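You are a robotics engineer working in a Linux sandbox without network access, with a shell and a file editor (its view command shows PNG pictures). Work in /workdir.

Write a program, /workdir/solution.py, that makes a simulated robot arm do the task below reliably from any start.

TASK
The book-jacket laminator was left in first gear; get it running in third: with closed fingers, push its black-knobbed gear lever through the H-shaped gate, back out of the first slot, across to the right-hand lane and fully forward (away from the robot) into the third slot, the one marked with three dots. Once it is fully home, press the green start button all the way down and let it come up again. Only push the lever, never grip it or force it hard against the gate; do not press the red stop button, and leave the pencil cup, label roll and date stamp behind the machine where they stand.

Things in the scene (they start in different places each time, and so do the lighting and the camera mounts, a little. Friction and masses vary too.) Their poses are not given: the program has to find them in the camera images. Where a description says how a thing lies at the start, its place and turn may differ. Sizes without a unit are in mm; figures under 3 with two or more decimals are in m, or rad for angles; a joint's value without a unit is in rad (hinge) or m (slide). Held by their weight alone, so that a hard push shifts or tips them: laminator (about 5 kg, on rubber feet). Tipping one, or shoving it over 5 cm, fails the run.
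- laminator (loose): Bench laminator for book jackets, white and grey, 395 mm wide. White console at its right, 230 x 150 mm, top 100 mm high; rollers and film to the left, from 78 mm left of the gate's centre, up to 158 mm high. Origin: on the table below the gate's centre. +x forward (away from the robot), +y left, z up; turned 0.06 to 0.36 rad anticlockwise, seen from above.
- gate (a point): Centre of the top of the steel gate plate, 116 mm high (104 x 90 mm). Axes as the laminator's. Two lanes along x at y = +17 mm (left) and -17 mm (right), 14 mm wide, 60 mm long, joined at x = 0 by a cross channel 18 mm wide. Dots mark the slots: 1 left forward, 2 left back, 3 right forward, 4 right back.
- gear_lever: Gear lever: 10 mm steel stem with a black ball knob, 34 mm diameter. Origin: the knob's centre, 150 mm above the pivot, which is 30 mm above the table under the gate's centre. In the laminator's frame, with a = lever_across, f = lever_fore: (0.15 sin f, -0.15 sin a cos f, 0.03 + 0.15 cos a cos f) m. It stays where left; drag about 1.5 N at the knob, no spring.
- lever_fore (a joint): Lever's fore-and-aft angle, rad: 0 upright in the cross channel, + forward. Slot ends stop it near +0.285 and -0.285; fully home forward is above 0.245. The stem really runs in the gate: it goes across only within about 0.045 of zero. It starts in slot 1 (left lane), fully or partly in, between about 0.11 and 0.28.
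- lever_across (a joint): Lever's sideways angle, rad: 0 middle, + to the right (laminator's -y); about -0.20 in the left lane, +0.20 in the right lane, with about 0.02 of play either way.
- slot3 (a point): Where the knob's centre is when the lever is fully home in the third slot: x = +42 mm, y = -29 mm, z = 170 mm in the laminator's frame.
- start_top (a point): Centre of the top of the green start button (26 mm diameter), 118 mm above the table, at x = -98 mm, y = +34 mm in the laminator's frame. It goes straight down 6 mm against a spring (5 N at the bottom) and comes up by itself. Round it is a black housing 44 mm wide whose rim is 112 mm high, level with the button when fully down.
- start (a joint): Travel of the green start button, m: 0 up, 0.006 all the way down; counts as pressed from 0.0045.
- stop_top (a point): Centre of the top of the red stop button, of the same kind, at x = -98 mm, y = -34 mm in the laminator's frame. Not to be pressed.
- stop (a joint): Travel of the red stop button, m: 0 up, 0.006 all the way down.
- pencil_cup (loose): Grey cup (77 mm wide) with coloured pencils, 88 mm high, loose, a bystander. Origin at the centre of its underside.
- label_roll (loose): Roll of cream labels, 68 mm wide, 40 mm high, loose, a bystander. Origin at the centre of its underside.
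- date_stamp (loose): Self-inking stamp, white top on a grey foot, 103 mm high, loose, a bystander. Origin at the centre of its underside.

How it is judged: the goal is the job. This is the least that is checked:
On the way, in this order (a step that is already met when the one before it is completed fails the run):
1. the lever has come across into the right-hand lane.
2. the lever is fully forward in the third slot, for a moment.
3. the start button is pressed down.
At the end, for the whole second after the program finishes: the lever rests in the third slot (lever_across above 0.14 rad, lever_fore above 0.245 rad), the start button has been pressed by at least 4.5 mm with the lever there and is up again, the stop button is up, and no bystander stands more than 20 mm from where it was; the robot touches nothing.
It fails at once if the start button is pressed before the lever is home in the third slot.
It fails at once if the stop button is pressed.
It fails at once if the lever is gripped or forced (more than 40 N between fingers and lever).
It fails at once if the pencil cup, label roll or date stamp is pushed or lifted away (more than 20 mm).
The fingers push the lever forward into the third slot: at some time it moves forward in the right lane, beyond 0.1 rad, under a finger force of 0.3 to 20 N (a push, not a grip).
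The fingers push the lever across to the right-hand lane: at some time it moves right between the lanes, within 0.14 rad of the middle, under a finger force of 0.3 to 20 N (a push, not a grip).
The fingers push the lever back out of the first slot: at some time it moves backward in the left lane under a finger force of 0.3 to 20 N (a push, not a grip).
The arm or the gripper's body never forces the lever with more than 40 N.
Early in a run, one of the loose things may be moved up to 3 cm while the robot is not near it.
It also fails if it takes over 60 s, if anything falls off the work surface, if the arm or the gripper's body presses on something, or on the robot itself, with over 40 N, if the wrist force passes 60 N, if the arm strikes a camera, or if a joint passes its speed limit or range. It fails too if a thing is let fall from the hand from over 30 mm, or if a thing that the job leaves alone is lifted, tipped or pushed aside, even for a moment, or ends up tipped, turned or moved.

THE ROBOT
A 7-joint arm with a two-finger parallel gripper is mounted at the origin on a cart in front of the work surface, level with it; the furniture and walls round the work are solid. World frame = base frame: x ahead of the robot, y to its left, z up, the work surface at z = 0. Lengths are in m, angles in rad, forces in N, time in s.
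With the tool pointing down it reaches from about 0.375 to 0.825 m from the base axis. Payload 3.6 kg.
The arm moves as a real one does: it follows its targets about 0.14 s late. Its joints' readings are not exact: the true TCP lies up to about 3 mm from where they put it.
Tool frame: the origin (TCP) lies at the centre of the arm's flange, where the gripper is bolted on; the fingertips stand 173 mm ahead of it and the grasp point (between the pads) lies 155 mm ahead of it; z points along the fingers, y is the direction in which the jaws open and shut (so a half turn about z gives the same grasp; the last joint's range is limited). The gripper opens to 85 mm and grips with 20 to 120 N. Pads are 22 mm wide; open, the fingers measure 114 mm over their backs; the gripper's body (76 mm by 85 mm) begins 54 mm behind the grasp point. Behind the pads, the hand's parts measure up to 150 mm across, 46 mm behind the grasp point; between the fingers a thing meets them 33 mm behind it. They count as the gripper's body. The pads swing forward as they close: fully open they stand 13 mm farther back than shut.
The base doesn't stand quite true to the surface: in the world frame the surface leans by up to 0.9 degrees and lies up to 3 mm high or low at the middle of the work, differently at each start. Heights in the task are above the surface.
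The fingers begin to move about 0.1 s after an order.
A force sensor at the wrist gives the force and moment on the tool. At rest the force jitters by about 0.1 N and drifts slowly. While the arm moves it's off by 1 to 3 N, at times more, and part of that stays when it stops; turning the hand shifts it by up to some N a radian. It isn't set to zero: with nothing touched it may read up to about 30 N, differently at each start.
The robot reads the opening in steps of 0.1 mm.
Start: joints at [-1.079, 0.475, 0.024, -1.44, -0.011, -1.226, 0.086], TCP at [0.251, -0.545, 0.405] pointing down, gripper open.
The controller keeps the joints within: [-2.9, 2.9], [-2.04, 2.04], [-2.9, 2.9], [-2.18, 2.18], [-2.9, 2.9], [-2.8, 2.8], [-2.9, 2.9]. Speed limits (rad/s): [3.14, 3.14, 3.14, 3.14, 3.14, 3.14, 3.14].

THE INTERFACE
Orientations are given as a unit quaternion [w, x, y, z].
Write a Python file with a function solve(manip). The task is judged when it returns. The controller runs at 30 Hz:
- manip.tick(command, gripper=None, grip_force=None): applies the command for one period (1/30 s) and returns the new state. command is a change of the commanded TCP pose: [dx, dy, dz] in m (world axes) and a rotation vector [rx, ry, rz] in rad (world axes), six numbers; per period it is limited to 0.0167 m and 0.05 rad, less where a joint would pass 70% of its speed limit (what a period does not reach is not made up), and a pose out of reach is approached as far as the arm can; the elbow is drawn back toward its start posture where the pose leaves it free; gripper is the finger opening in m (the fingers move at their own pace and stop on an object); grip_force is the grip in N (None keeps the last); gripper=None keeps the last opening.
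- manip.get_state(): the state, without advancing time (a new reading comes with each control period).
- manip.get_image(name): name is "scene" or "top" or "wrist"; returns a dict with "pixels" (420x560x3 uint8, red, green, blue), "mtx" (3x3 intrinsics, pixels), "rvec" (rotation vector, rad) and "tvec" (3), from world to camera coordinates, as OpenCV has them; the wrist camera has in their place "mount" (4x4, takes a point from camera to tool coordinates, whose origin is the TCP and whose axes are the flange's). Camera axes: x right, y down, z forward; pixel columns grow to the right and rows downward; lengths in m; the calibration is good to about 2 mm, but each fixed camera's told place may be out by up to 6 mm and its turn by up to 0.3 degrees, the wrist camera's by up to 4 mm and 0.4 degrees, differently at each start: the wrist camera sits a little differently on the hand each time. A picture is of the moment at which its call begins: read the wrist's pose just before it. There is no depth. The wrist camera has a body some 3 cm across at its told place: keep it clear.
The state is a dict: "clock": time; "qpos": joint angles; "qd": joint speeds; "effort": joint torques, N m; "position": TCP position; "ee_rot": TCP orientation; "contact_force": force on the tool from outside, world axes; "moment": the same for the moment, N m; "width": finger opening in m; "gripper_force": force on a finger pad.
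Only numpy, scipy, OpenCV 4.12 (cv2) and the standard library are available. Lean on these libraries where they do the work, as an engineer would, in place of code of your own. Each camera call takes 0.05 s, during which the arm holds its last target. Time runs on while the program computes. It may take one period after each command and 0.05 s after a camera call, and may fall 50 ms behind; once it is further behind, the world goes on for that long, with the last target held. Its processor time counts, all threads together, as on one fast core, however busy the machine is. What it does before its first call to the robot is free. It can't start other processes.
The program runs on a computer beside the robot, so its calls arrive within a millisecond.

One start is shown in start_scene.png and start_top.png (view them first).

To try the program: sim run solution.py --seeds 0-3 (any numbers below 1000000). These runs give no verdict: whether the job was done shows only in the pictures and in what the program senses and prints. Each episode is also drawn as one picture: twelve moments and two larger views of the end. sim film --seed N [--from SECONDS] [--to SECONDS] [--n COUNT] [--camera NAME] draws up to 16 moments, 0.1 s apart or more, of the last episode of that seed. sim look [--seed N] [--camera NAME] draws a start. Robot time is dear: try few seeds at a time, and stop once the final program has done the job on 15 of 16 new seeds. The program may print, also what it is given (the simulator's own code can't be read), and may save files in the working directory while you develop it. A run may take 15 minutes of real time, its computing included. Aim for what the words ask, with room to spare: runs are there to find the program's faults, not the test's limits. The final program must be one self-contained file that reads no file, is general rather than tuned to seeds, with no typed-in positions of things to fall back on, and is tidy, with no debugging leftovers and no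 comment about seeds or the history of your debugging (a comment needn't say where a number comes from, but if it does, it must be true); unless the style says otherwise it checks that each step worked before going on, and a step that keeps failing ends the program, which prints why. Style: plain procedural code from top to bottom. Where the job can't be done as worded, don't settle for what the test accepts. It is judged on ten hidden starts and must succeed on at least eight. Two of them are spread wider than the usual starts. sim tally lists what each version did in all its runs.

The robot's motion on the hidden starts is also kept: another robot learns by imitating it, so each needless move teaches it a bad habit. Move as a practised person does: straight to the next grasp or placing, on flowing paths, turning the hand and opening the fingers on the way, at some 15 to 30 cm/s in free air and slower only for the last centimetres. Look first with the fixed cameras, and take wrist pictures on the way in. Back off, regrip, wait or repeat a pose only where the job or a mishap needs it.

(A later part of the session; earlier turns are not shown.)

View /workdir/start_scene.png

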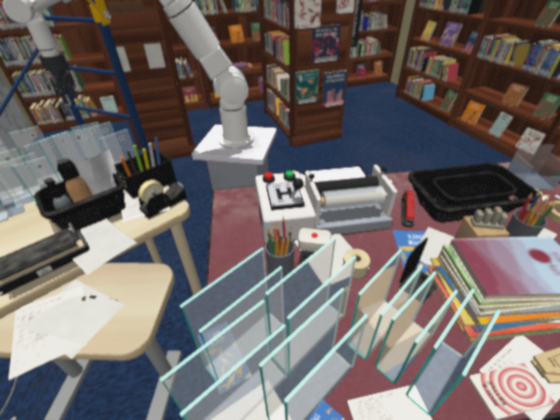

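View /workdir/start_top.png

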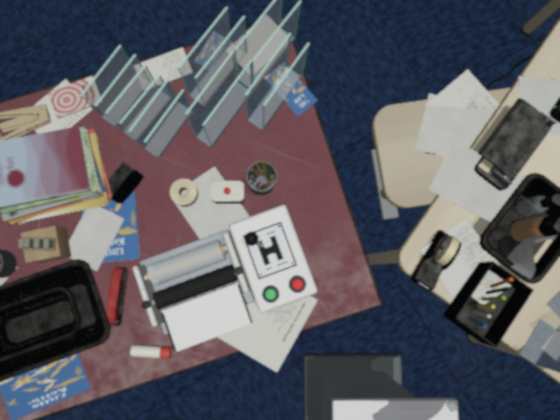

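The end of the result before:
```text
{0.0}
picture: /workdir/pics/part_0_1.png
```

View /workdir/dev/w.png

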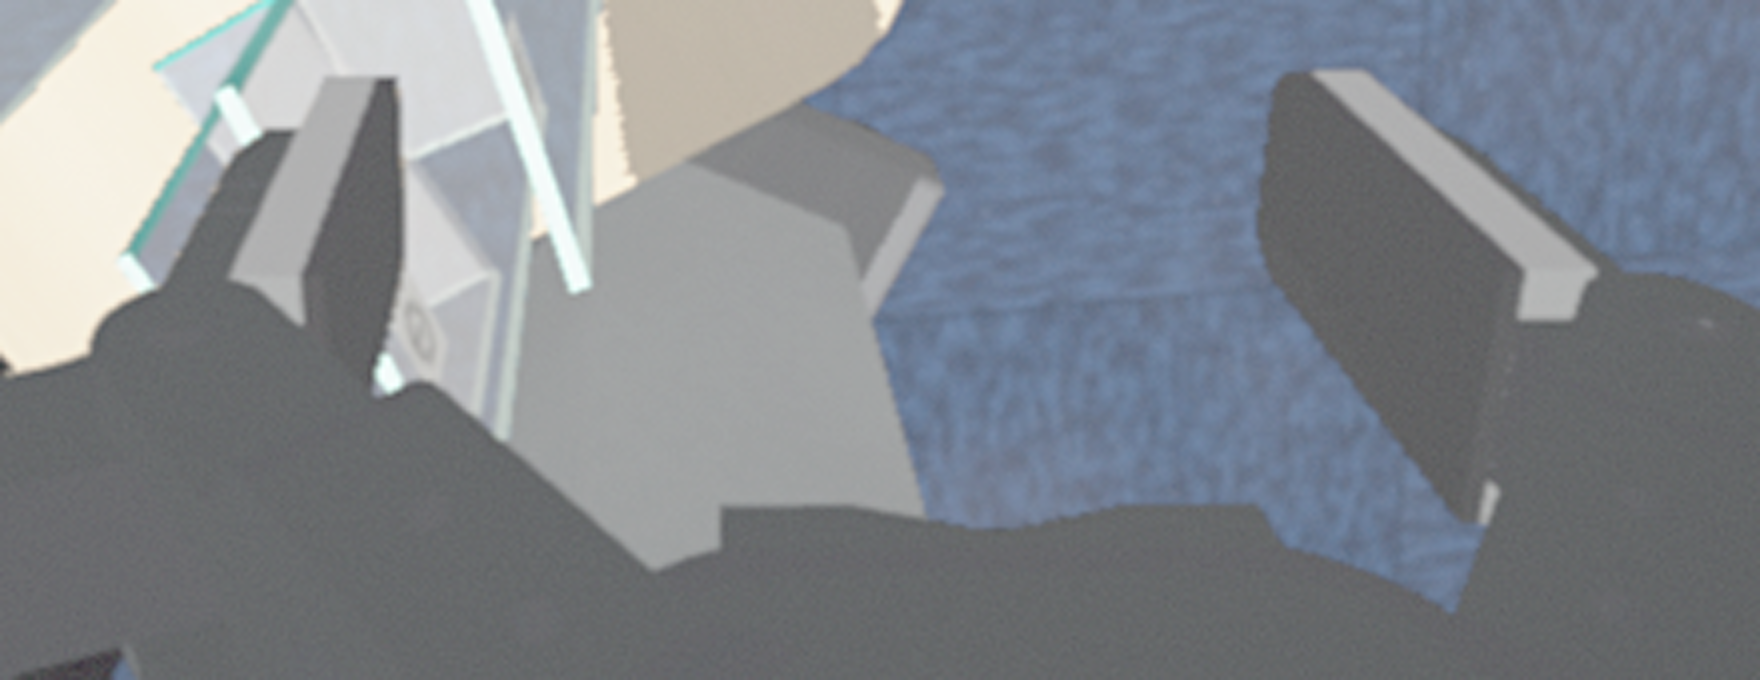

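```bash
cd /workdir; cat > solution.py <<'E'
"""Shift the laminator's gear lever from first to third, then press its start button.

The top camera finds the console by its two buttons. On the way, wrist pictures
fix the gate plate, the knob and the camera's own place relative to the closed
fingertips. All three pushes are made with the flat side edges of the pads, and
each is checked in a picture taken while the hand moves on to the next.

A laminator pose is (x, y, z, yaw) in the world. A hand pose is (x, y, z, turn)
of the fingertips in the laminator's frame, fingers down; at turn 0 the wrist
camera is on the forward side. A lever position is (fore, across).
"""
from types import SimpleNamespace

import cv2
import numpy as np
from scipy.interpolate import CubicHermiteSpline, PchipInterpolator
from scipy.ndimage import map_coordinates
from scipy.optimize import least_squares
from scipy.spatial.transform import Rotation

# The laminator, in its own frame.
GATE_HEIGHT = 0.116
START_TOP = np.array([-0.098, 0.034, 0.118])
STOP_TOP = np.array([-0.098, -0.034, 0.118])
BUTTON_RADIUS = 0.013
BUTTON_TRAVEL = 0.006
KNOB_RADIUS = 0.017
LANE = 0.20
SLOT_END = 0.285

# The robot.
PERIOD = 1 / 30
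MAX_STEP = 0.016
MAX_TURN_STEP = 0.049
TIP = 0.173
PAD_HALF_WIDTH = 0.011
TURN_RATE = 1.15

# Pushing.
TOUCH = KNOB_RADIUS + PAD_HALF_WIDTH    # hand's axis to knob's centre, in contact
ROUND = 0.041                           # the same while going round the knob
DIP = 0.007                             # fingertips below the knob's centre
SEAT_FORCE = 5.0
PRESS_FORCE = 8.0
BUMP_FORCE = 18.0
TRIES = 3


class Failure(Exception):
    """The job cannot go on; the message says why."""


# ---------------------------------------------------------------- geometry

def transform(rotation, translation):
    matrix = np.eye(4)
    matrix[:3, :3] = rotation
    matrix[:3, 3] = translation
    return matrix


def laminator_matrix(pose):
    c, s = np.cos(pose[3]), np.sin(pose[3])
    return transform([[c, -s, 0], [s, c, 0], [0, 0, 1]], pose[:3])


def apply(matrix, points):
    return points @ matrix[:3, :3].T + matrix[:3, 3]


def project(mtx, points):
    pixels = points @ mtx.T
    return pixels[..., :2] / pixels[..., 2:]


def unit(vectors):
    return vectors / np.linalg.norm(vectors, axis=-1, keepdims=True)


def wrap(angle):
    return (angle + np.pi) % (2 * np.pi) - np.pi


def knob_centre(lever):
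    fore, across = lever
    return np.array([0.15 * np.sin(fore),
                     -0.15 * np.sin(across) * np.cos(fore),
                     0.03 + 0.15 * np.cos(across) * np.cos(fore)])


def edge_samples(edges, spacing):
    """Points along (start, end, direction of the lighter side) edges, as an array
    of shape (2, n, 3): the points, and the same moved a little to the lighter side."""
    points, lighter = [], []
    for start, end, side in edges:
        count = max(2, round(np.linalg.norm(np.subtract(end, start)) / spacing))
        line = np.linspace(start, end, count)
        points.append(line)
        lighter.append(line + 0.001 * np.array(side))
    return np.array([np.vstack(points), np.vstack(lighter)])


def gate_edges():
    """The light plate's rim and the straight walls of its dark H."""
    edges, z = [], GATE_HEIGHT
    for s in (-1, 1):
        edges.append(((s * 0.052, -0.041, z), (s * 0.052, 0.041, z), (-s, 0, 0)))
        edges.append(((-0.048, s * 0.045, z), (0.048, s * 0.045, z), (0, -s, 0)))
        edges.append(((-0.027, s * 0.024, z), (0.027, s * 0.024, z), (0, s, 0)))
        edges.append(((s * 0.009, -0.004, z), (s * 0.009, 0.004, z), (s, 0, 0)))
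        for t in (-1, 1):
            edges.append(((s * 0.030, t * 0.013, z), (s * 0.030, t * 0.021, z), (s, 0, 0)))
            edges.append(((s * 0.016, t * 0.010, z), (s * 0.027, t * 0.010, z), (0, -t, 0)))
    return edge_samples(edges, 0.004)


def pad_edges():
    """The grey sides of the closed pads that face the wrist camera, in the tool frame."""
    edges, x = [], PAD_HALF_WIDTH
    seam, back, root = 0.0015, 0.0072, TIP - 0.0337
    for s in (-1, 1):
        edges.append(((x, s * seam, root + 0.002), (x, s * seam, TIP - 0.003), (0, s, 0)))
        edges.append(((x, s * back, root + 0.002), (x, s * back, TIP - 0.014), (0, -s, 0)))
        for y in (0.0050, 0.0060):
            edges.append(((x, s * y, root), (x, s * (y + 0.0005), root), (0, 0, 1)))
        for y in (0.0, 0.003, 0.005):
            edges.append(((x, s * y, TIP), (x, s * (y + 0.001), TIP), (0, 0, 1)))
    return edge_samples(edges, 0.003)


GATE_EDGES = gate_edges()
PAD_EDGES = pad_edges()


# ------------------------------------------------------------------ vision

def button_centres(image, camera, channel, height):
    """World positions of the round, button-sized patches of one colour at a height."""
    pixels = image["pixels"].astype(np.int16)
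    own = pixels[..., channel]
    excess = own - np.maximum(pixels[..., channel - 1], pixels[..., channel - 2])
    mask = (excess > 15) & (excess > (0.5 if channel == 0 else 0.22) * own)
    contours, _ = cv2.findContours(mask.astype(np.uint8), cv2.RETR_EXTERNAL, cv2.CHAIN_APPROX_NONE)
    to_ray = camera[:3, :3] @ np.linalg.inv(image["mtx"])
    centres = []
    for contour in contours:
        if not 16 < len(contour) < 300:
            continue
        rays = np.c_[contour[:, 0], np.ones(len(contour))] @ to_ray.T
        rim = camera[:3, 3] + rays * (height - camera[2, 3]) / rays[:, 2:]
        centre = rim.mean(axis=0)
        radii = np.linalg.norm(rim - centre, axis=1) / BUTTON_RADIUS
        if 0.65 < radii.mean() < 1.35 and radii.std() < 0.15:
            centres.append(centre)
    return centres


def find_console(image, camera, base_height):
    """The laminator's rough pose from its green and red buttons, or None."""
    height = base_height + START_TOP[2]
    spacing = np.linalg.norm(START_TOP - STOP_TOP)
    reds = button_centres(image, camera, 0, height)
    pairs = [(abs(np.linalg.norm(green - red) - spacing), green, red)
             for green in button_centres(image, camera, 1, height) for red in reds]
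    if not pairs:
        return None
    error, green, red = min(pairs, key=lambda pair: pair[0])
    if error > 0.007:
        return None
    left = green - red
    yaw = np.arctan2(-left[0], left[1])
    middle = apply(laminator_matrix([0, 0, 0, yaw]), (START_TOP + STOP_TOP) / 2)
    return np.r_[(green + red) / 2 - middle, yaw]


def brightness(grey, pixels):
    return map_coordinates(grey, [pixels[..., 1], pixels[..., 0]], order=1, mode="nearest")


def projected_outline(mtx, samples):
    """Pixels of edge samples given in the camera frame, and normals to their lighter side."""
    pixels, lighter = project(mtx, samples)
    return pixels, unit(lighter - pixels)


def outline_contrast(grey, pixels, normals):
    """How well outlines lie on dark-to-light steps, from -1 to 1."""
    light = brightness(grey, pixels + 2 * normals) + 5
    dark = brightness(grey, pixels - 2 * normals) + 5
    return np.tanh(3 * np.log(light / dark)).mean(axis=-1)


def fit_outline(grey, outline, guess, spread, reaches):
    """Move outline(parameters) onto the dark-to-light steps within reach of it.

    spread is the expected error of the guess. Returns the parameters and the
    share of the outline that ends up on a step."""
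    values = guess
    for reach in reaches:
        pixels, normals = outline(values)
        offsets = np.arange(-reach, reach + 0.1, 0.25)
        line = pixels[:, None] + offsets[:, None] * normals[:, None]
        light = brightness(grey, line + normals[:, None])
        dark = brightness(grey, line - normals[:, None])
        rows, best = np.arange(len(pixels)), np.argmax(light - dark, axis=1)
        seen = light[rows, best] > 1.15 * dark[rows, best] + 3
        seen &= np.abs(offsets[best]) < reach
        steps = line[rows, best]

        def misfit(change):
            gaps = np.sum((outline(guess + change * spread)[0] - steps) * normals, axis=1)
            return np.r_[gaps[seen], 0.3 * change]

        fit = least_squares(misfit, (values - guess) / spread, loss="cauchy",
                            f_scale=0.15 * reach, max_nfev=8)
        values = guess + fit.x * spread
    return values, np.sum(np.abs(fit.fun[:-len(guess)]) < 1) / len(pixels)


def find_pads(grey, mtx, mount, guess):
    """How far the wrist camera sits from its told place, in the tool frame, or None."""
    to_camera = np.linalg.inv(mount)

    def outline(shift):
        return projected_outline(mtx, apply(to_camera, PAD_EDGES - shift))

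    if guess is None:
        pixels, normals = outline(np.zeros(3))
        slides = np.mgrid[-18:19:1.5, -18:19:1.5].reshape(2, -1).T
        slide = slides[np.argmax(outline_contrast(grey, pixels + slides[:, None], normals))]
        depth = apply(to_camera, PAD_EDGES[0])[:, 2].mean()
        guess = -mount[:3, :2] @ slide * depth / mtx[0, 0]
    shift, share = fit_outline(grey, outline, guess, 0.001, (3, 2))
    return shift if share > 0.55 else None


def find_gate(grey, mtx, camera, guess):
    """The laminator's pose from the edges of its gate plate, or None."""
    to_camera = np.linalg.inv(camera)

    def outline(pose):
        return projected_outline(mtx, apply(to_camera @ laminator_matrix(pose), GATE_EDGES))

    pose, share = fit_outline(grey, outline, guess, np.array([0.004, 0.004, 0.003, 0.02]), (9, 4, 2))
    return pose if share > 0.4 else None


def find_lever(grey, mtx, camera, pose):
    """The lever's position from the knob's silhouette, or None."""
    to_camera = np.linalg.inv(camera) @ laminator_matrix(pose)
    angles = np.linspace(0, 2 * np.pi, 48, endpoint=False)

    def outline(lever):
        centre = apply(to_camera, knob_centre(lever))
        sight = unit(centre)
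        side = unit(np.array([sight[2], 0, -sight[0]]))
        ring = np.outer(np.cos(angles), side) + np.outer(np.sin(angles), np.cross(sight, side))
        radius = KNOB_RADIUS / np.sqrt(1 - KNOB_RADIUS ** 2 / (centre @ centre))
        return projected_outline(mtx, centre + np.array([radius * ring, 1.1 * radius * ring]))

    places = [(fore, lane) for lane in (-LANE, LANE) for fore in np.linspace(-SLOT_END, SLOT_END, 29)]
    places += [(0.0, across) for across in np.linspace(-LANE, LANE, 19)]
    pixels, normals = np.stack([outline(place) for place in places], axis=1)
    best = np.argmax(outline_contrast(grey, pixels + 3 * normals, 3 * normals)
                     + outline_contrast(grey, pixels, 3 * normals))
    lever, share = fit_outline(grey, outline, np.array(places[best]), 0.03, (14, 5, 2))
    return lever if share > 0.35 else None


def look(job):
    """Take a wrist picture and update the estimates. True if gate and knob were found."""
    state = job.manip.get_state()
    image = job.manip.get_image("wrist")
    grey = image["pixels"].mean(axis=2, dtype=np.float32)
    mtx, mount = image["mtx"], np.array(image["mount"])

    shift = find_pads(grey, mtx, mount, job.shifts[-1] if job.shifts else None)
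    if shift is not None:
        job.shifts.append(shift)
    if not job.shifts:
        return False
    mount[:3, 3] += np.median(job.shifts, axis=0)
    camera = transform(tool_rotation(state).as_matrix(), state["position"]) @ mount

    # Until the hand is at the lever the laminator may have been moved since the last picture.
    guess = None if job.at_lever else find_console(image, camera, job.pose[2])
    pose = find_gate(grey, mtx, camera, job.pose if guess is None else guess)
    if pose is None:
        return False
    job.pose = pose
    lever = find_lever(grey, mtx, camera, pose)
    if lever is None:
        return False
    job.lever = lever
    return True


# ------------------------------------------------------------------ motion

def tool_rotation(state):
    return Rotation.from_quat(state["ee_rot"], scalar_first=True)
E
cat > dev/v2.py <<'E'
import sys;sys.path.insert(0,'/workdir')
import cv2,numpy as np,pickle,glob,time
import solution as S
from types import SimpleNamespace as N
np.set_printoptions(precision=4,suppress=True,linewidth=200)
d=pickle.load(open(glob.glob('dev/p1_*')[0],'rb'))
top=d['top']
cam=np.linalg.inv(S.transform(cv2.Rodrigues(top['rvec'])[0],top['tvec']))
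pose=S.find_console(top,cam,0);print(pose)
f0=S.fit_outline
def f(*a):
    t=time.process_time();r=f0(*a);print('   fit',r[0],round(r[1],2),round((time.process_time()-t)*1e3,1));return r
S.fit_outline=f
job=N(pose=pose,shifts=[],at_lever=False,lever=None)
for s,im in d['pics']:
    job.manip=N(get_state=lambda:s,get_image=lambda n:im)
    t=time.process_time();print(S.look(job),job.pose,job.lever,time.process_time()-t)
E
OMP_NUM_THREADS=1 python3 dev/v2.py
```

```text
[0.4761 0.364  0.     0.7024]
   fit [0.0033 0.0023 0.0022] 0.79 5.9
   fit [0.4786 0.3561 0.0026 0.7157] 0.66 8.9
   fit [-0.2106  0.2356] 0.33 9.6
False [0.4786 0.3561 0.0026 0.7157] None 0.040621034
   fit [0.0031 0.0024 0.0024] 0.81 4.5
   fit [0.479  0.3566 0.0015 0.7175] 0.9 8.7
   fit [ 0.1794 -0.2056] 0.54 9.8
True [0.479  0.3566 0.0015 0.7175] [ 0.1794 -0.2056] 0.03689840299999997
   fit [0.003  0.0024 0.0027] 0.73 4.5
   fit [0.4795 0.3567 0.0011 0.7164] 0.91 7.8
   fit [ 0.1859 -0.2062] 0.58 8.9
True [0.4795 0.3567 0.0011 0.7164] [ 0.1859 -0.2062] 0.03480605400000003
   fit [0.0029 0.0024 0.0028] 0.83 4.1
   fit [0.4799 0.3567 0.0013 0.7156] 0.91 9.4
   fit [ 0.1862 -0.2069] 0.58 9.3
True [0.4799 0.3567 0.0013 0.7156] [ 0.1862 -0.2069] 0.03617004300000004
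   fit [0.0029 0.0024 0.003 ] 0.79 4.1
   fit [0.4805 0.357  0.0017 0.7145] 0.89 7.4
   fit [ 0.1847 -0.2069] 0.5 7.8
True [0.4805 0.357  0.0017 0.7145] [ 0.1847 -0.2069] 0.031874128
   fit [0.0028 0.0024 0.003 ] 0.87 4.2
   fit [0.4808 0.3569 0.0016 0.7166] 0.83 7.5
   fit [ 0.1863 -0.2068] 0.56 9.5
True [0.4808 0.3569 0.0016 0.7166] [ 0.1863 -0.2068] 0.03368234300000006
   fit [0.0029 0.0024 0.0028] 0.81 4.0
   fit [0.4813 0.3568 0.0014 0.717 ] 0.67 8.8
   fit [ 0.1866 -0.2072] 0.54 8.6
True [0.4813 0.3568 0.0014 0.717 ] [ 0.1866 -0.2072] 0.033909605000000065
   fit [0.0029 0.0024 0.0029] 0.71 4.3
   fit [0.4819 0.3573 0.0013 0.7106] 0.27 9.5
False [0.4813 0.3568 0.0014 0.717 ] [ 0.1866 -0.2072] 0.021761177999999992
   fit [0.0029 0.0024 0.0029] 0.88 3.7
   fit [0.481  0.3577 0.0018 0.7194] 0.83 8.6
   fit [ 0.185  -0.2098] 0.46 9.3
True [0.481  0.3577 0.0018 0.7194] [ 0.185  -0.2098] 0.03407471300000009
   fit [0.0028 0.0024 0.0031] 0.85 4.1
   fit [0.4801 0.3564 0.0004 0.7167] 0.84 9.4
   fit [ 0.1882 -0.2078] 0.46 9.5
True [0.4801 0.3564 0.0004 0.7167] [ 0.1882 -0.2078] 0.035534025999999996
   fit [0.0021 0.0026 0.0041] 0.71 4.1
   fit [0.4803 0.3577 0.0012 0.7224] 0.72 9.8
   fit [ 0.0101 -0.1302] 0.17 9.6
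False [0.4803 0.3577 0.0012 0.7224] [ 0.1882 -0.2078] 0.036571846999999935
```

```bash
cd /workdir; python3 - <<'E'
s=open('solution.py').read()
s=s.replace('''def outline_contrast(grey, pixels, normals):
    """How well outlines lie on dark-to-light steps, from -1 to 1."""
    light = brightness(grey, pixels + 2 * normals) + 5
    dark = brightness(grey, pixels - 2 * normals) + 5''','''def outline_contrast(grey, pixels, normals, reach):
    """How well outlines lie within reach of dark-to-light steps, from -1 to 1."""
    light = brightness(grey, pixels + reach * normals) + 5
    dark = brightness(grey, pixels - reach * normals) + 5''')
s=s.replace("pixels + slides[:, None], normals))]","pixels + slides[:, None], normals, 2))]")
s=s.replace('''    best = np.argmax(outline_contrast(grey, pixels + 3 * normals, 3 * normals)
                     + outline_contrast(grey, pixels, 3 * normals))
''','''    best = np.argmax(sum(outline_contrast(grey, pixels, normals, reach) for reach in (3, 7)))
''')
s=s.replace("0.03, (14, 5, 2))","0.03, (14, 6, 4))").replace("[:-len(guess)]) < 1)","[:-len(guess)]) < reach / 2)")
s=s.replace("lever if share > 0.35","lever if share > 0.4")
s+='''

def hand_pose(job, position, yaw):
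    """The hand pose that goes with a flange position and a world yaw."""
    tips = apply(np.linalg.inv(laminator_matrix(job.pose)), position - [0, 0, TIP])
    return np.r_[tips, wrap(yaw - job.pose[3])]


def commanded_hand(job):
    return hand_pose(job, job.position, job.yaw)


def measured_tips(job):
    return hand_pose(job, job.manip.get_state()["position"], job.yaw)[:3]


def felt_force(job):
    """The wrist force in the laminator's axes."""
    return job.manip.get_state()["contact_force"] @ laminator_matrix(job.pose)[:3, :3]


def command(job, hand):
    """One control period toward a hand pose, fingers closed."""
    step = apply(laminator_matrix(job.pose), hand[:3]) + [0, 0, TIP] - job.position
    step *= MAX_STEP / max(np.linalg.norm(step), MAX_STEP)
    turn = np.clip(wrap(job.pose[3] + hand[3] - job.yaw), -MAX_TURN_STEP, MAX_TURN_STEP)
    job.position = job.position + step
    job.yaw += turn
    rotation = Rotation.from_euler("xz", [np.pi, job.yaw])
    job.manip.tick(np.r_[step, (rotation * job.rotation.inv()).as_rotvec()], gripper=0.0)
    job.rotation = rotation


def follow(job, route, legs=None, stop_force=None):
    """Flow from the present motion through (hand pose, speed of that leg) waypoints.

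    The hand would come to rest at the last one; given legs, it returns on the
    move after that many. Given stop_force, it halts and returns True once the
    force against the last leg has risen by so much."""
    knots = np.array([commanded_hand(job)] + [hand for hand, _ in route])
    changes = np.diff(knots, axis=0)
    durations = np.linalg.norm(changes[:, :3], axis=1) / [speed for _, speed in route]
    durations = np.maximum(durations, np.abs(changes[:, 3]) / TURN_RATE)
    times = np.r_[0, np.cumsum(np.maximum(durations, 2 * PERIOD))]
    rates = PchipInterpolator(times, knots)(times, 1)
    rates[0], rates[-1] = job.rate, 0
    path = CubicHermiteSpline(times, knots, rates)

    end = times[-1 if legs is None else legs]
    now = job.manip.get_state()["clock"]
    began = max(job.clock, now - 0.06)      # makes up for the time of one picture
    rest_force = felt_force(job)
    t = 0.0
    while t < end:
        t = min(job.manip.get_state()["clock"] + PERIOD - began, times[-1])
        command(job, path(t))
        job.rate, job.clock = path(t, 1), job.manip.get_state()["clock"]
        force = felt_force(job) - rest_force
        if stop_force is not None and -force @ unit(changes[-1, :3]) > stop_force:
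            halt(job)
            return True
        if np.linalg.norm(force) > BUMP_FORCE:
            halt(job)
            raise Failure("the hand ran into something")
    return False


def halt(job):
    """Bring the target back to where the lagging arm is."""
    command(job, np.r_[measured_tips(job), commanded_hand(job)[3]])
    job.rate, job.clock = np.zeros(4), job.manip.get_state()["clock"]


def catch_up(job, direction):
    """Let the lagging arm finish its stroke."""
    target = commanded_hand(job)
    for _ in range(9):
        if (target[:3] - measured_tips(job)) @ direction < 0.001:
            break
        command(job, target)
    job.clock = job.manip.get_state()["clock"]


# ----------------------------------------------------------------- the job

def beside_knob(lever, bearing, distance, turn):
    """The hand pose at pushing height, at a distance and bearing from the knob."""
    offset = [distance * np.cos(bearing), distance * np.sin(bearing), -DIP]
    return np.r_[knob_centre(lever) + offset, turn]


def stroke(lever, goal, bearing, turn):
    """Waypoints that meet the knob from one side and push it to the goal."""
    near_goal = goal + (lever - goal) * min(0.5, 0.04 / np.linalg.norm(lever - goal))
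    return [(beside_knob(lever, bearing, TOUCH + 0.005, turn), 0.06),
            (beside_knob(near_goal, bearing, TOUCH, turn), 0.07),
            (beside_knob(goal, bearing, TOUCH, turn), 0.022)]


def way_round(job, bearing, turn):
    """Waypoints round the knob to a bearing, turning the hand on the way."""
    hand = commanded_hand(job)
    away = hand[:2] - knob_centre(job.lever)[:2]
    first = np.arctan2(away[1], away[0])
    sweep = wrap(bearing - first)
    count = max(1, round(abs(sweep) / 0.55))
    return [(beside_knob(job.lever, first + share * sweep, ROUND, hand[3] + share * (turn - hand[3])), 0.07)
            for share in (np.arange(count) + 0.6) / (count + 0.05)]


def approach(job):
    """Fly in from the right and hook round to the front of the knob, looking on the way."""
    def hook():
        return [((0.0, -0.17, 0.30, 0), 0.29),
                ((0.045, -0.08, 0.25, 0), 0.23),
                ((0.075, -0.02, 0.205, 0), 0.17),
                (beside_knob(job.lever, -0.2, ROUND + 0.003, 0) + [0, 0, 0.004, 0], 0.12)]

    # The transit rises over the clutter and bows out to stay within the arm's reach.
    start, arrival = commanded_hand(job), np.array(hook()[0][0])
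    base = hand_pose(job, np.zeros(3), 0)
    transit = []
    for share, speed in ((0.12, 0.17), (0.35, 0.29), (0.65, 0.29)):
        hand = start + share * (arrival - start)
        hand[2] = start[2] + min(1, 2.5 * share) * (arrival[2] - start[2])
        outward = hand[:2] - base[:2]
        hand[:2] = base[:2] + unit(outward) * max(np.linalg.norm(outward), 0.46)
        transit.append((hand, speed))
    follow(job, transit + hook(), legs=len(transit) + 1)
    seen = look(job)
    follow(job, hook()[1:], legs=1)
    seen = look(job)
    follow(job, hook()[2:], legs=1)
    seen = look(job)
    job.at_lever = True
    return hook()[3:]


def solve(manip):
    state = manip.get_state()
    rotation = tool_rotation(state)
    forward = rotation.apply([1, 0, 0])
    job = SimpleNamespace(manip=manip, position=np.array(state["position"]), rotation=rotation,
                          yaw=np.arctan2(forward[1], forward[0]), rate=np.zeros(4), clock=0.0,
                          pose=None, lever=np.array([SLOT_END, -LANE]), shifts=[], at_lever=False)
    image = manip.get_image("top")
    camera = np.linalg.inv(transform(Rotation.from_rotvec(image["rvec"]).as_matrix(), image["tvec"]))
    job.pose = find_console(image, camera, 0.0)
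    job.clock = manip.get_state()["clock"]
    lead = approach(job)
    follow(job, lead + stroke(job.lever, np.array([0, job.lever[1]]), 0, 0), stop_force=8)
    catch_up(job, np.array([-1, 0, 0]))
    job.lever = np.array([0, job.lever[1]])
    lead = way_round(job, np.pi / 2, -np.pi / 2)
    follow(job, lead + stroke(job.lever, np.array([0, LANE]), np.pi / 2, -np.pi / 2), legs=len(lead))
    look(job)
    follow(job, stroke(job.lever, np.array([job.lever[0], LANE]), np.pi / 2, -np.pi / 2), stop_force=8)
    catch_up(job, np.array([0, -1, 0]))
    job.lever = np.array([job.lever[0], LANE])
    lead = way_round(job, np.pi, 0)
    follow(job, lead + stroke(job.lever, np.array([SLOT_END, LANE]), np.pi, 0), legs=len(lead))
    look(job)
    route = stroke(job.lever, np.array([SLOT_END + 0.02, job.lever[1]]), np.pi, 0)
    route[-1] = (route[-1][0], 0.012)
    if not follow(job, route, stop_force=SEAT_FORCE):
        catch_up(job, np.array([1, 0, 0]))
    route = [((-0.02, -0.015, 0.165, 0), 0.09), ((-0.085, 0.028, 0.145, 0), 0.17), (np.r_[START_TOP + [0, 0, 0.008], 0], 0.08)]
    press = [(np.r_[START_TOP - [0, 0, 0.012], 0], 0.018)]
    follow(job, route + press, legs=1)
    look(job)
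    follow(job, route[1:] + press, legs=2)
    follow(job, press, stop_force=PRESS_FORCE)
    follow(job, [(np.r_[START_TOP + [0, 0, 0.003], 0], 0.03), (np.r_[START_TOP + [0, 0, 0.05], 0], 0.1)])
    catch_up(job, np.array([0, 0, 1]))
    look(job)
'''
open('solution.py','w').write(s)
E
cat > dev/tail.py <<'E'


# ---- development logging
import pickle as _pk, time as _tm
_solve, _look, _command, _fit = solve, look, command, fit_outline
_L = dict(log=[], pics=[], shares=[])
def fit_outline(*a):
    r = _fit(*a); _L['shares'].append(round(float(r[1]), 2)); return r
def look(job, *a, **k):
    _L['shares'] = []; t0 = job.manip.get_state()['clock']
    r = _look(job, *a, **k)
    _L['pics'][-1].update(pose=job.pose.copy(), lever=np.array(job.lever), ok=r, shifts=list(job.shifts))
    print('look %.2f' % t0, r, job.pose.round(4), np.round(job.lever, 3), (job.shifts[-1]*1e3).round(1) if job.shifts else None, _L['shares'])
    return r
def command(job, hand):
    _command(job, hand)
    _L['log'].append((job.manip.get_state(), commanded_hand(job), measured_tips(job), felt_force(job), job.position.copy()))
class _M:
    def __init__(s, m): s.m = m; s.tick = m.tick; s.get_state = m.get_state
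    def get_image(s, n):
        st = s.m.get_state(); im = s.m.get_image(n); _L['pics'].append(dict(name=n, state=st, im=im)); return im
def solve(manip):
    np.set_printoptions(suppress=True, linewidth=200)
    try: _solve(_M(manip))
    finally:
        n = '/workdir/dev/runs/r_%d.pkl' % (_tm.time() * 10); _pk.dump(_L, open(n, 'wb')); print(n)
E
mkdir -p dev/runs; cat > dev/go.sh <<'E'
cd /workdir; cat solution.py dev/tail.py > dev/logged.py; sim run dev/logged.py --seeds $1
E
cat > dev/tr.py <<'E'
import pickle,glob,sys,numpy as np
np.set_printoptions(precision=1,suppress=True,linewidth=200,floatmode='fixed')
L=pickle.load(open(sorted(glob.glob('/workdir/dev/runs/*'))[int(sys.argv[1])],'rb'))
t0,t1,k=float(sys.argv[2]),float(sys.argv[3]),int(sys.argv[4])
lg=L['log']
for i in range(1,len(lg),k):
    s,c,m,f,_=lg[i];p=lg[i-1][0]
    if t0<=s['clock']<=t1: print('%.2f'%s['clock'],c[:3]*1e3,'%.2f'%c[3],m*1e3,'v%.0f'%(1e3*np.linalg.norm(s['position']-p['position'])/(s['clock']-p['clock'])),f-lg[150][3],'g%.1f'%s['gripper_force'])
E
bash dev/go.sh 1; python3 dev/tr.py -1 0 4 4;  python3 dev/tr.py -1 4 30 2
```

```text
seed 1: stopped at 12.48 s: the program stopped with an error, or used up its computing time (12.48 s)
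  peaks (forces smoothed over 0.04 s; joint_speed as a share of its limit): {'wrist_N': 23.04, 'joint_speed': 0.39}
  printed:
    Traceback (most recent call last):
      File "/workdir/dev/logged.py", line 499, in solve
        try: _solve(_M(manip))
             ~~~~~~^^^^^^^^^^^
      File "/workdir/dev/logged.py", line 473, in solve
        follow(job, [(np.r_[START_TOP + [0, 0, 0.003], 0], 0.03), (np.r_[START_TOP + [0, 0, 0.05], 0], 0.1)])
        ~~~~~~^^^^^^^^^^^^^^^^^^^^^^^^^^^^^^^^^^^^^^^^^^^^^^^^^^^^^^^^^^^^^^^^^^^^^^^^^^^^^^^^^^^^^^^^^^^^^^^
      File "/workdir/dev/logged.py", line 364, in follow
        raise Failure("the hand ran into something")
    program.Failure: the hand ran into something
    look 3.28 True [0.4798 0.3551 0.0022 0.7155] [ 0.187 -0.22 ] [3.2 2.3 2.4] [0.81, 0.78, 0.6]
    look 3.73 True [0.4815 0.3559 0.0041 0.7162] [ 0.188 -0.2  ] [3.  2.4 2.6] [0.71, 0.79, 0.73]
    look 4.18 False [0.4815 0.3559 0.0041 0.7162] [ 0.188 -0.2  ] [2.9 2.4 2.8] [0.87, 0.36]
    look 6.83 True [0.4819 0.3561 0.0009 0.7155] [ 0.011 -0.208] [2.8 2.4 3.1] [0.73, 0.86, 0.58]
    look 9.38 True [0.4806 0.3563 0.0005 0.7171] [0.012 0.195] [2.9 2.4 2.9] [0.73, 0.71, 0.65]
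    look 11.00 True [0.4808 0.3564 0.0007 0.7139] [0.289 0.191] [2.6 2.5 3.3] [0.63, 0.59, 0.56]
    /workdir/dev/runs/r_17992247573.pkl
seed 1 drawn, picture: /workdir/pics/film_3_1.png
1 run
0.12 [-758.2 -547.4  231.7] -1.84 [-760.0 -548.3  231.3] v0 [-5.2 -4.1 -0.6] g0.0
0.25 [-745.4 -541.0  234.6] -1.81 [-757.7 -547.6  233.7] v52 [-5.8 -4.8 -0.8] g0.0
0.38 [-723.8 -530.2  239.5] -1.76 [-745.2 -540.4  236.3] v142 [-7.0 -4.0 -0.7] g0.0
0.52 [-697.6 -517.1  245.4] -1.69 [-722.7 -529.9  240.9] v208 [-5.4 -2.9  0.1] g0.0
0.65 [-671.0 -504.0  251.4] -1.63 [-696.5 -517.3  247.0] v228 [-4.8 -3.9 -1.5] g0.0
0.78 [-643.3 -490.5  258.4] -1.56 [-670.0 -504.3  253.0] v226 [-4.8 -3.9 -1.3] g0.0
0.92 [-610.5 -474.7  267.5] -1.48 [-641.5 -490.7  260.0] v257 [-5.3 -3.4 -1.1] g0.0
1.05 [-574.5 -457.4  277.0] -1.39 [-608.7 -475.0  269.0] v293 [-5.5 -3.5  0.6] g0.0
1.18 [-537.4 -439.6  285.4] -1.30 [-572.9 -457.9  278.4] v312 [-5.3 -3.1 -1.0] g0.0
1.32 [-501.3 -422.0  290.8] -1.22 [-536.1 -440.1  286.5] v311 [-4.0 -3.8  0.9] g0.0
1.45 [-466.9 -404.9  293.1] -1.13 [-499.9 -422.3  291.8] v302 [-2.0 -3.7 -0.9] g0.0
1.58 [-432.5 -387.5  295.1] -1.05 [-464.7 -404.5  294.5] v294 [-3.1 -2.2 -1.5] g0.0
1.72 [-398.1 -369.9  296.8] -0.97 [-430.2 -386.9  296.6] v289 [-4.1 -3.0 -0.8] g0.0
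1.85 [-363.6 -352.2  298.2] -0.88 [-396.0 -369.2  298.3] v290 [-2.3 -2.9  1.9] g0.0
1.98 [-329.2 -334.5  299.2] -0.80 [-362.0 -351.0  299.1] v289 [-3.2 -2.6 -0.3] g0.0
2.12 [-294.6 -316.9  299.8] -0.71 [-329.1 -331.5  300.4] v285 [-2.8 -1.9 -0.8] g0.0
2.25 [-260.0 -299.4  300.0] -0.63 [-294.6 -313.3  301.6] v289 [-1.2 -2.9 -1.1] g0.0
2.38 [-222.9 -282.6  300.0] -0.53 [-260.1 -296.0  301.9] v294 [-2.2 -2.0  0.1] g0.0
2.52 [-183.3 -266.4  300.0] -0.43 [-223.1 -279.3  302.1] v310 [-2.6 -1.4  1.1] g0.0
2.65 [-142.9 -250.3  300.0] -0.31 [-183.9 -263.0  302.2] v323 [-1.8 -1.5  0.5] g0.0
2.78 [-103.6 -234.0  300.0] -0.21 [-143.9 -246.8  302.3] v323 [-2.0 -1.0  1.5] g0.0
2.92 [ -67.2 -217.2  300.0] -0.12 [-105.0 -230.3  302.4] v312 [-3.1 -1.0 -0.6] g0.0
3.05 [ -35.4 -199.4  300.0] -0.05 [ -68.8 -213.3  302.4] v291 [-3.2 -1.6 -1.4] g0.0
3.18 [ -10.0 -180.4  300.0] -0.01 [ -37.0 -195.4  302.4] v264 [-2.3 -0.6 -0.7] g0.0
3.37 [  13.3 -143.0  293.2] -0.01 [  -3.8 -159.1  299.9] v217 [-2.4  0.5 -1.3] g0.0
3.50 [  27.7 -116.3  277.3] -0.01 [  10.8 -141.9  294.2] v188 [-2.7  0.1 -0.5] g0.0
3.63 [ 39.0 -92.2 259.0] -0.00 [  25.8 -115.9  280.8] v259 [-1.9 -0.7 -1.2] g0.0
3.82 [ 52.0 -64.3 237.4] -0.00 [ 41.4 -78.1 256.9] v240 [-1.6 -0.0 -1.7] g0.0
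3.95 [ 63.9 -46.5 224.8] -0.00 [ 50.2 -64.4 241.2] v183 [-3.7  0.1 -2.5] g0.0
4.02 [ 69.0 -38.2 218.8] -0.00 [ 55.5 -57.4 233.3] v173 [-2.6  0.1 -1.3] g0.0
4.08 [ 72.8 -30.4 212.9] -0.00 [ 61.1 -49.0 226.8] v187 [-2.7 -0.4 -0.5] g0.0
4.15 [ 74.8 -22.9 207.3] -0.00 [ 66.6 -39.6 220.7] v187 [-2.2 -0.9 -0.0] g0.0
4.27 [ 74.8 -10.3 197.0] 0.00 [ 73.7 -22.5 210.6] v178 [-1.9 -1.1 -0.9] g0.0
4.33 [ 74.4  -3.1 190.8] 0.00 [ 76.0 -13.6 206.9] v140 [-2.6 -0.1  1.3] g0.0
4.40 [ 73.9   3.7 184.7] 0.00 [ 76.3  -7.4 200.1] v140 [-2.3  0.6  0.6] g0.0
4.47 [ 73.2   9.9 179.3] 0.00 [ 75.3  -2.8 192.9] v127 [-2.3 -0.3 -0.8] g0.0
4.53 [ 72.4  15.3 174.9] 0.00 [ 74.2   2.3 186.4] v125 [-3.1 -0.7 -0.1] g0.0
4.60 [ 71.4  19.6 171.9] 0.00 [ 73.5   8.2 180.8] v121 [-2.1 -1.0 -0.1] g0.0
4.67 [ 69.9  23.1 170.1] 0.00 [ 72.7  14.4 176.4] v113 [-2.4 -1.0 -1.2] g0.0
4.73 [ 67.1  26.3 168.6] 0.00 [ 71.7  20.6 173.2] v103 [-2.3  0.1  0.2] g0.0
4.80 [ 63.6  28.6 167.7] 0.00 [ 70.5  25.3 169.9] v86 [-2.1  0.1  0.0] g0.0
4.87 [ 60.0  29.3 167.5] 0.00 [ 68.2  28.0 166.3] v73 [-1.9 -0.0 -1.1] g0.0
4.93 [ 55.4  29.4 167.7] 0.00 [ 64.7  29.3 165.1] v55 [-2.6  0.1 -0.8] g0.0
5.00 [ 50.1  29.5 168.2] 0.00 [ 60.7  29.6 165.4] v64 [-2.9 -0.2 -0.2] g0.0
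5.07 [ 44.5  29.6 168.9] 0.00 [ 55.8  29.2 166.4] v77 [-2.8 -0.1 -0.4] g0.0
5.13 [ 39.4  29.7 169.4] 0.00 [ 50.8  28.9 167.7] v79 [0.2 0.1 0.1] g0.9
5.20 [ 35.4  29.7 169.8] 0.00 [ 45.6  29.8 168.9] v81 [-0.7  0.0  0.1] g0.9
5.27 [ 33.0  29.7 169.9] 0.00 [ 40.8  30.3 169.8] v69 [-0.5 -0.3  0.3] g0.9
5.33 [ 30.9  29.7 170.0] 0.00 [ 37.1  30.1 170.5] v53 [-1.0  0.3  0.9] g0.9
5.40 [ 29.3  29.7 170.0] 0.00 [ 34.2  30.1 170.6] v41 [-1.1 -0.0  0.7] g0.9
5.47 [ 28.2  29.7 170.0] 0.00 [ 31.9  30.0 170.6] v32 [-1.0  0.3  0.9] g0.9
5.53 [ 28.0  29.7 170.0] 0.00 [ 30.3  30.0 170.5] v23 [-0.7 -0.0  1.1] g0.8
5.60 [ 28.0  29.7 170.0] 0.00 [ 29.3  29.9 170.5] v12 [-0.9  0.5  0.6] g0.8
5.67 [ 28.0  29.7 170.0] 0.00 [ 28.8  29.9 170.4] v5 [-1.0  0.3  0.8] g0.8
5.73 [ 29.7  31.1 170.0] -0.03 [ 28.4  29.8 170.3] v6 [-0.7  0.4  0.8] g0.8
5.80 [ 33.5  34.5 170.0] -0.11 [ 28.0  30.0 170.4] v8 [-1.7 -0.7 -1.4] g0.7
5.87 [ 37.3  38.5 170.0] -0.21 [ 29.2  30.5 171.5] v30 [-2.1 -0.7 -0.2] g0.0
5.93 [ 39.1  42.1 170.0] -0.31 [ 31.6  31.4 171.8] v44 [-2.4 -0.8 -0.7] g0.0
6.00 [ 38.7  45.0 170.0] -0.38 [ 34.3  32.8 171.9] v45 [-3.6 -1.5 -0.0] g0.0
6.07 [ 37.6  47.9 170.0] -0.46 [ 35.9  36.4 171.8] v65 [-2.3 -1.7  0.5] g0.0
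6.13 [ 35.9  50.8 170.0] -0.54 [ 36.2  40.8 171.8] v67 [-1.5 -1.4 -0.6] g0.0
6.20 [ 33.9  53.5 170.0] -0.61 [ 35.4  45.4 171.8] v73 [-2.1 -0.8 -0.1] g0.0
6.27 [ 31.7  56.0 170.0] -0.69 [ 33.8  50.5 171.9] v80 [-2.6 -1.8  0.1] g0.0
6.33 [ 29.5  58.3 170.0] -0.77 [ 32.3  53.7 172.2] v41 [-2.9 -1.7 -1.4] g0.0
6.40 [ 27.3  60.3 170.0] -0.84 [ 31.0  55.8 172.7] v40 [-2.0 -1.7  0.2] g0.0
6.47 [ 25.0  62.3 170.0] -0.92 [ 29.4  58.2 172.7] v44 [-2.7 -2.5 -0.8] g0.0
6.53 [ 22.4  64.3 170.0] -1.00 [ 27.3  60.2 172.2] v45 [-2.7 -2.5 -0.5] g0.0
6.60 [ 19.7  66.1 170.0] -1.07 [ 25.0  62.3 171.5] v47 [-2.9 -2.7 -1.0] g0.0
6.67 [ 16.8  67.7 170.0] -1.15 [ 22.6  64.2 170.7] v49 [-3.9 -3.1  0.2] g0.0
6.73 [ 13.8  68.9 170.0] -1.23 [ 19.9  66.1 170.0] v50 [-4.4 -3.8  0.1] g0.0
6.80 [ 10.8  69.6 170.0] -1.30 [ 17.1  67.6 169.8] v48 [-3.5 -2.4 -1.8] g0.0
6.92 [  4.8  68.3 171.9] -1.39 [ 11.6  69.5 173.1] v44 [-4.3 -2.4 -0.8] g0.0
6.98 [  2.3  66.0 170.3] -1.49 [  9.0  69.4 172.7] v44 [-4.1 -3.3 -0.6] g0.0
7.05 [  1.6  63.4 169.8] -1.57 [  5.8  68.0 171.6] v57 [-3.8 -3.9 -1.0] g0.0
7.12 [  1.6  60.1 169.8] -1.57 [  3.1  65.9 170.9] v51 [-4.3 -2.1 -0.0] g0.0
7.18 [  1.6  56.0 169.9] -1.57 [  2.0  63.4 170.6] v42 [-4.9 -3.2 -1.2] g0.0
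7.25 [  1.6  51.1 170.0] -1.57 [  1.7  61.0 170.3] v37 [-4.9 -3.3 -0.6] g0.0
7.32 [  1.6  45.8 170.1] -1.57 [  1.8  57.3 170.1] v62 [-5.3 -1.0  1.2] g1.2
7.38 [  1.6  40.1 170.2] -1.57 [  1.8  52.1 170.3] v80 [-5.3 -1.5  1.2] g1.1
7.45 [  1.6  34.3 170.4] -1.57 [  1.8  46.6 170.4] v84 [-4.5 -1.6  1.5] g1.1
7.52 [  1.6  28.4 170.5] -1.57 [  1.9  40.7 170.5] v91 [-5.1 -1.5  1.2] g1.0
7.58 [  1.6  22.8 170.7] -1.57 [  1.9  34.5 170.7] v92 [-5.1 -1.7  0.9] g1.0
7.65 [  1.6  17.5 170.8] -1.57 [  2.0  28.5 170.9] v90 [-5.4 -2.4  0.9] g0.9
7.72 [  1.6  12.7 170.9] -1.57 [  2.0  22.7 171.0] v85 [-4.8 -2.3  1.2] g0.9
7.78 [  1.6   8.7 171.0] -1.57 [  2.0  17.4 171.0] v79 [-5.5 -2.7  1.1] g0.8
7.85 [  1.6   5.5 171.1] -1.57 [  1.9  12.6 171.1] v69 [-5.0 -1.6  0.6] g0.8
7.92 [  1.6   3.3 171.0] -1.57 [  1.9   8.6 171.1] v57 [-5.6 -2.4  0.7] g0.7
7.98 [  1.6   1.3 170.8] -1.57 [  1.9   5.6 171.0] v42 [-5.2 -2.6  0.4] g0.7
8.05 [  1.6  -0.5 170.4] -1.57 [  2.0   3.2 171.0] v33 [-5.0 -1.8 -0.5] g0.7
8.12 [  1.6  -1.6 170.1] -1.57 [  2.0   1.3 170.9] v28 [-5.3 -2.3 -0.1] g0.7
8.18 [  1.6  -1.8 170.0] -1.57 [  2.1  -0.2 170.8] v21 [-5.2 -2.7 -0.6] g0.7
8.25 [  1.2  -1.3 170.0] -1.56 [  2.1  -1.2 170.6] v13 [-5.5 -2.4 -0.1] g0.7
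8.32 [ -1.3   1.7 170.0] -1.50 [  2.0  -1.5 170.6] v4 [-5.4 -2.6  0.2] g0.6
8.38 [ -5.1   5.7 170.0] -1.41 [  1.0  -0.5 170.4] v27 [-4.6 -3.9  0.2] g0.0
8.45 [ -9.1   8.7 170.0] -1.31 [ -1.0   1.7 170.3] v50 [-2.2 -4.4 -1.1] g0.0
8.52 [-12.2   9.2 170.0] -1.23 [ -4.3   4.9 170.4] v72 [-4.6 -3.1 -0.4] g0.0
8.58 [-15.1   8.4 170.0] -1.15 [ -7.7   7.5 170.5] v59 [-3.4 -2.5 -0.9] g0.0
8.65 [-18.0   7.0 170.0] -1.07 [-10.9   8.1 170.6] v48 [-3.9 -2.8 -0.6] g0.0
8.72 [-20.8   5.2 170.0] -1.00 [-14.0   7.6 170.7] v46 [-3.7 -3.0 -1.0] g0.0
8.78 [-23.4   3.0 170.0] -0.92 [-16.9   6.3 170.7] v48 [-3.1 -3.3 -0.9] g0.0
8.85 [-25.9   0.8 170.0] -0.84 [-19.7   4.6 170.7] v50 [-3.4 -3.5 -0.3] g0.0
8.92 [-28.0  -1.4 170.0] -0.77 [-22.3   2.5 170.7] v50 [-3.7 -1.7 -0.9] g0.0
8.98 [-29.9  -3.6 170.0] -0.69 [-24.8   0.3 170.7] v49 [-3.2 -2.7 -0.6] g0.0
9.05 [-31.9  -6.0 170.0] -0.61 [-27.0  -1.9 170.8] v47 [-2.3 -3.0 -0.9] g0.0
9.12 [-33.9  -8.7 170.0] -0.54 [-29.1  -4.2 170.8] v46 [-2.9 -2.1 -0.1] g0.0
9.18 [-35.6 -11.6 170.0] -0.46 [-31.1  -6.6 170.8] v48 [-2.3 -1.9 -0.2] g0.0
9.25 [-37.0 -14.5 170.0] -0.38 [-33.0  -9.3 170.8] v49 [-1.9 -1.9 -0.1] g0.0
9.32 [-38.0 -17.5 170.0] -0.31 [-34.7 -12.1 170.8] v50 [-2.3 -1.5 -0.8] g0.0
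9.38 [-38.3 -20.5 170.0] -0.23 [-36.2 -15.0 170.8] v49 [-3.7 -0.8 -0.6] g0.0
9.50 [-34.7 -27.1 170.3] -0.13 [-36.5 -20.9 171.2] v39 [-3.1 -1.0 -1.0] g0.0
9.57 [-31.9 -28.9 170.2] -0.03 [-35.9 -23.6 171.2] v46 [-2.6 -0.4 -0.0] g0.0
9.63 [-28.8 -29.0 170.0] 0.00 [-35.1 -26.7 171.3] v45 [-3.2 -0.5 -0.9] g0.0
9.70 [-24.5 -28.9 169.6] 0.00 [-33.2 -29.4 172.1] v54 [-2.5 -0.8  0.2] g0.0
9.77 [-19.2 -28.8 169.1] 0.00 [-30.1 -31.9 172.3] v61 [-2.7 -0.5  0.3] g0.0
9.83 [-13.4 -28.7 168.4] 0.00 [-26.0 -33.8 172.0] v70 [-4.5 -0.0  0.9] g0.9
9.90 [ -7.4 -28.6 167.7] 0.00 [-20.8 -34.5 171.3] v86 [-4.7 -0.4  0.6] g0.8
9.97 [ -1.7 -28.4 167.0] 0.00 [-14.6 -33.9 170.3] v98 [-4.5 -0.8 -0.1] g0.8
10.03 [  3.5 -28.3 166.3] 0.00 [ -8.2 -32.5 169.1] v98 [-3.9 -1.3  0.3] g0.8
10.10 [  7.7 -28.1 165.7] 0.00 [ -2.2 -31.2 167.9] v91 [-3.3 -1.3  0.1] g0.7
10.17 [ 10.6 -28.0 165.2] 0.00 [  3.0 -30.2 166.9] v78 [-3.6 -0.8  0.9] g0.7
10.23 [ 12.0 -28.0 164.9] 0.00 [  7.2 -29.3 166.1] v61 [-3.7 -1.3  0.6] g0.7
10.30 [ 13.2 -27.9 164.5] 0.00 [ 10.1 -28.5 165.5] v42 [-3.5 -1.9 -0.3] g0.7
10.37 [ 14.3 -27.8 164.2] 0.00 [ 12.1 -28.0 165.2] v29 [-3.8 -1.5 -0.3] g0.7
10.43 [ 15.2 -27.8 164.0] 0.00 [ 13.6 -27.7 164.9] v20 [-4.4 -1.4  0.8] g1.1
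10.50 [ 16.0 -27.7 163.7] 0.00 [ 14.4 -27.9 164.7] v12 [-6.7 -0.5  2.4] g2.2
10.57 [ 14.7 -28.0 164.6] 0.00 [ 15.0 -28.0 164.5] v9 [-9.2  0.1  4.2] g3.5
10.63 [ 13.2 -27.5 164.6] 0.00 [ 15.1 -28.1 164.5] v3 [-7.9 -0.1  2.5] g2.9
10.70 [  9.2 -26.2 164.7] 0.00 [ 14.8 -28.0 164.5] v4 [-6.1 -0.6  2.2] g1.8
10.77 [  3.3 -24.1 164.8] 0.00 [ 14.0 -27.6 164.1] v24 [-2.6 -0.9 -0.3] g0.3
10.83 [ -3.8 -21.5 164.9] 0.00 [ 11.1 -25.2 163.4] v70 [-2.0 -0.2 -0.1] g0.0
10.90 [-11.4 -18.6 165.0] 0.00 [  5.3 -21.0 163.4] v114 [-2.0 -0.1  0.0] g0.0
10.97 [-18.8 -15.5 165.0] 0.00 [ -1.8 -16.8 164.0] v126 [-2.3 -0.2  0.5] g0.0
11.08 [-33.7  -7.3 163.2] 0.00 [-14.5 -10.6 164.6] v117 [-3.4  0.9  0.9] g0.0
11.15 [-44.1  -0.3 161.0] 0.00 [-21.5  -9.5 164.0] v118 [-0.4 -0.4 -0.7] g0.0
11.22 [-54.8   7.3 158.0] 0.00 [-32.1  -7.8 162.7] v165 [-1.3  0.0  0.0] g0.0
11.28 [-65.3  14.8 154.6] 0.00 [-43.5  -3.0 160.8] v200 [-1.8 -0.9  0.1] g0.0
11.35 [-74.5  21.3 150.9] 0.00 [-53.8   6.3 157.9] v214 [-1.4 -0.4 -0.4] g0.0
11.42 [-81.9  26.2 147.2] 0.00 [-63.5  16.5 154.7] v217 [-2.7 -0.7 -1.1] g0.0
11.48 [-86.7  28.8 143.5] 0.00 [-72.1  25.4 151.2] v173 [-2.5  1.5 -0.8] g0.0
11.55 [-90.8  30.8 138.9] 0.00 [-79.2  29.0 147.7] v125 [-3.1 -0.4  0.3] g0.0
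11.62 [-94.4  32.4 133.9] 0.00 [-84.7  31.8 143.6] v106 [-3.4  0.5 -0.6] g0.0
11.68 [-97.0  33.5 129.4] 0.00 [-89.3  33.3 139.0] v99 [-3.5 -0.3 -0.7] g0.0
11.75 [-98.0  34.0 126.1] 0.00 [-93.0  34.2 134.6] v81 [-2.7 -0.4 -0.5] g0.0
11.82 [-98.0  34.0 124.1] 0.00 [-95.5  34.6 131.6] v53 [-2.6 -0.2 -0.7] g0.0
11.88 [-98.0  34.0 122.1] 0.00 [-96.7  34.6 129.3] v38 [-2.6  0.1 -0.0] g0.0
11.95 [-98.0  34.0 120.2] 0.00 [-97.2  34.4 126.8] v39 [-2.6 -0.6 -0.1] g0.0
12.02 [-98.0  34.0 118.3] 0.00 [-97.4  34.2 124.2] v37 [-2.1 -0.8  0.8] g0.8
12.08 [-98.0  34.0 116.6] 0.00 [-97.3  34.1 122.0] v33 [-2.4 -0.1  1.9] g1.4
12.15 [-98.0  34.0 115.0] 0.00 [-97.3  34.1 119.9] v31 [-2.6  0.5  3.3] g2.0
12.22 [-98.0  34.0 113.4] 0.00 [-97.2  34.0 118.2] v23 [-4.7  1.4 17.3] g9.2
12.28 [-97.4  34.0 118.7] 0.00 [-97.2  34.0 118.0] v2 [-6.0  2.3 25.4] g13.0
12.35 [-98.0  34.0 121.1] 0.00 [-97.3  34.0 118.1] v2 [-3.9  1.5 20.2] g10.3
12.42 [-98.0  34.0 125.8] 0.00 [-97.3  34.1 118.3] v4 [-2.5  0.6 11.2] g5.7
12.48 [-97.3  34.0 118.6] 0.00 [-97.3  34.1 119.7] v32 [0.0 0.8 3.4] g2.0
```

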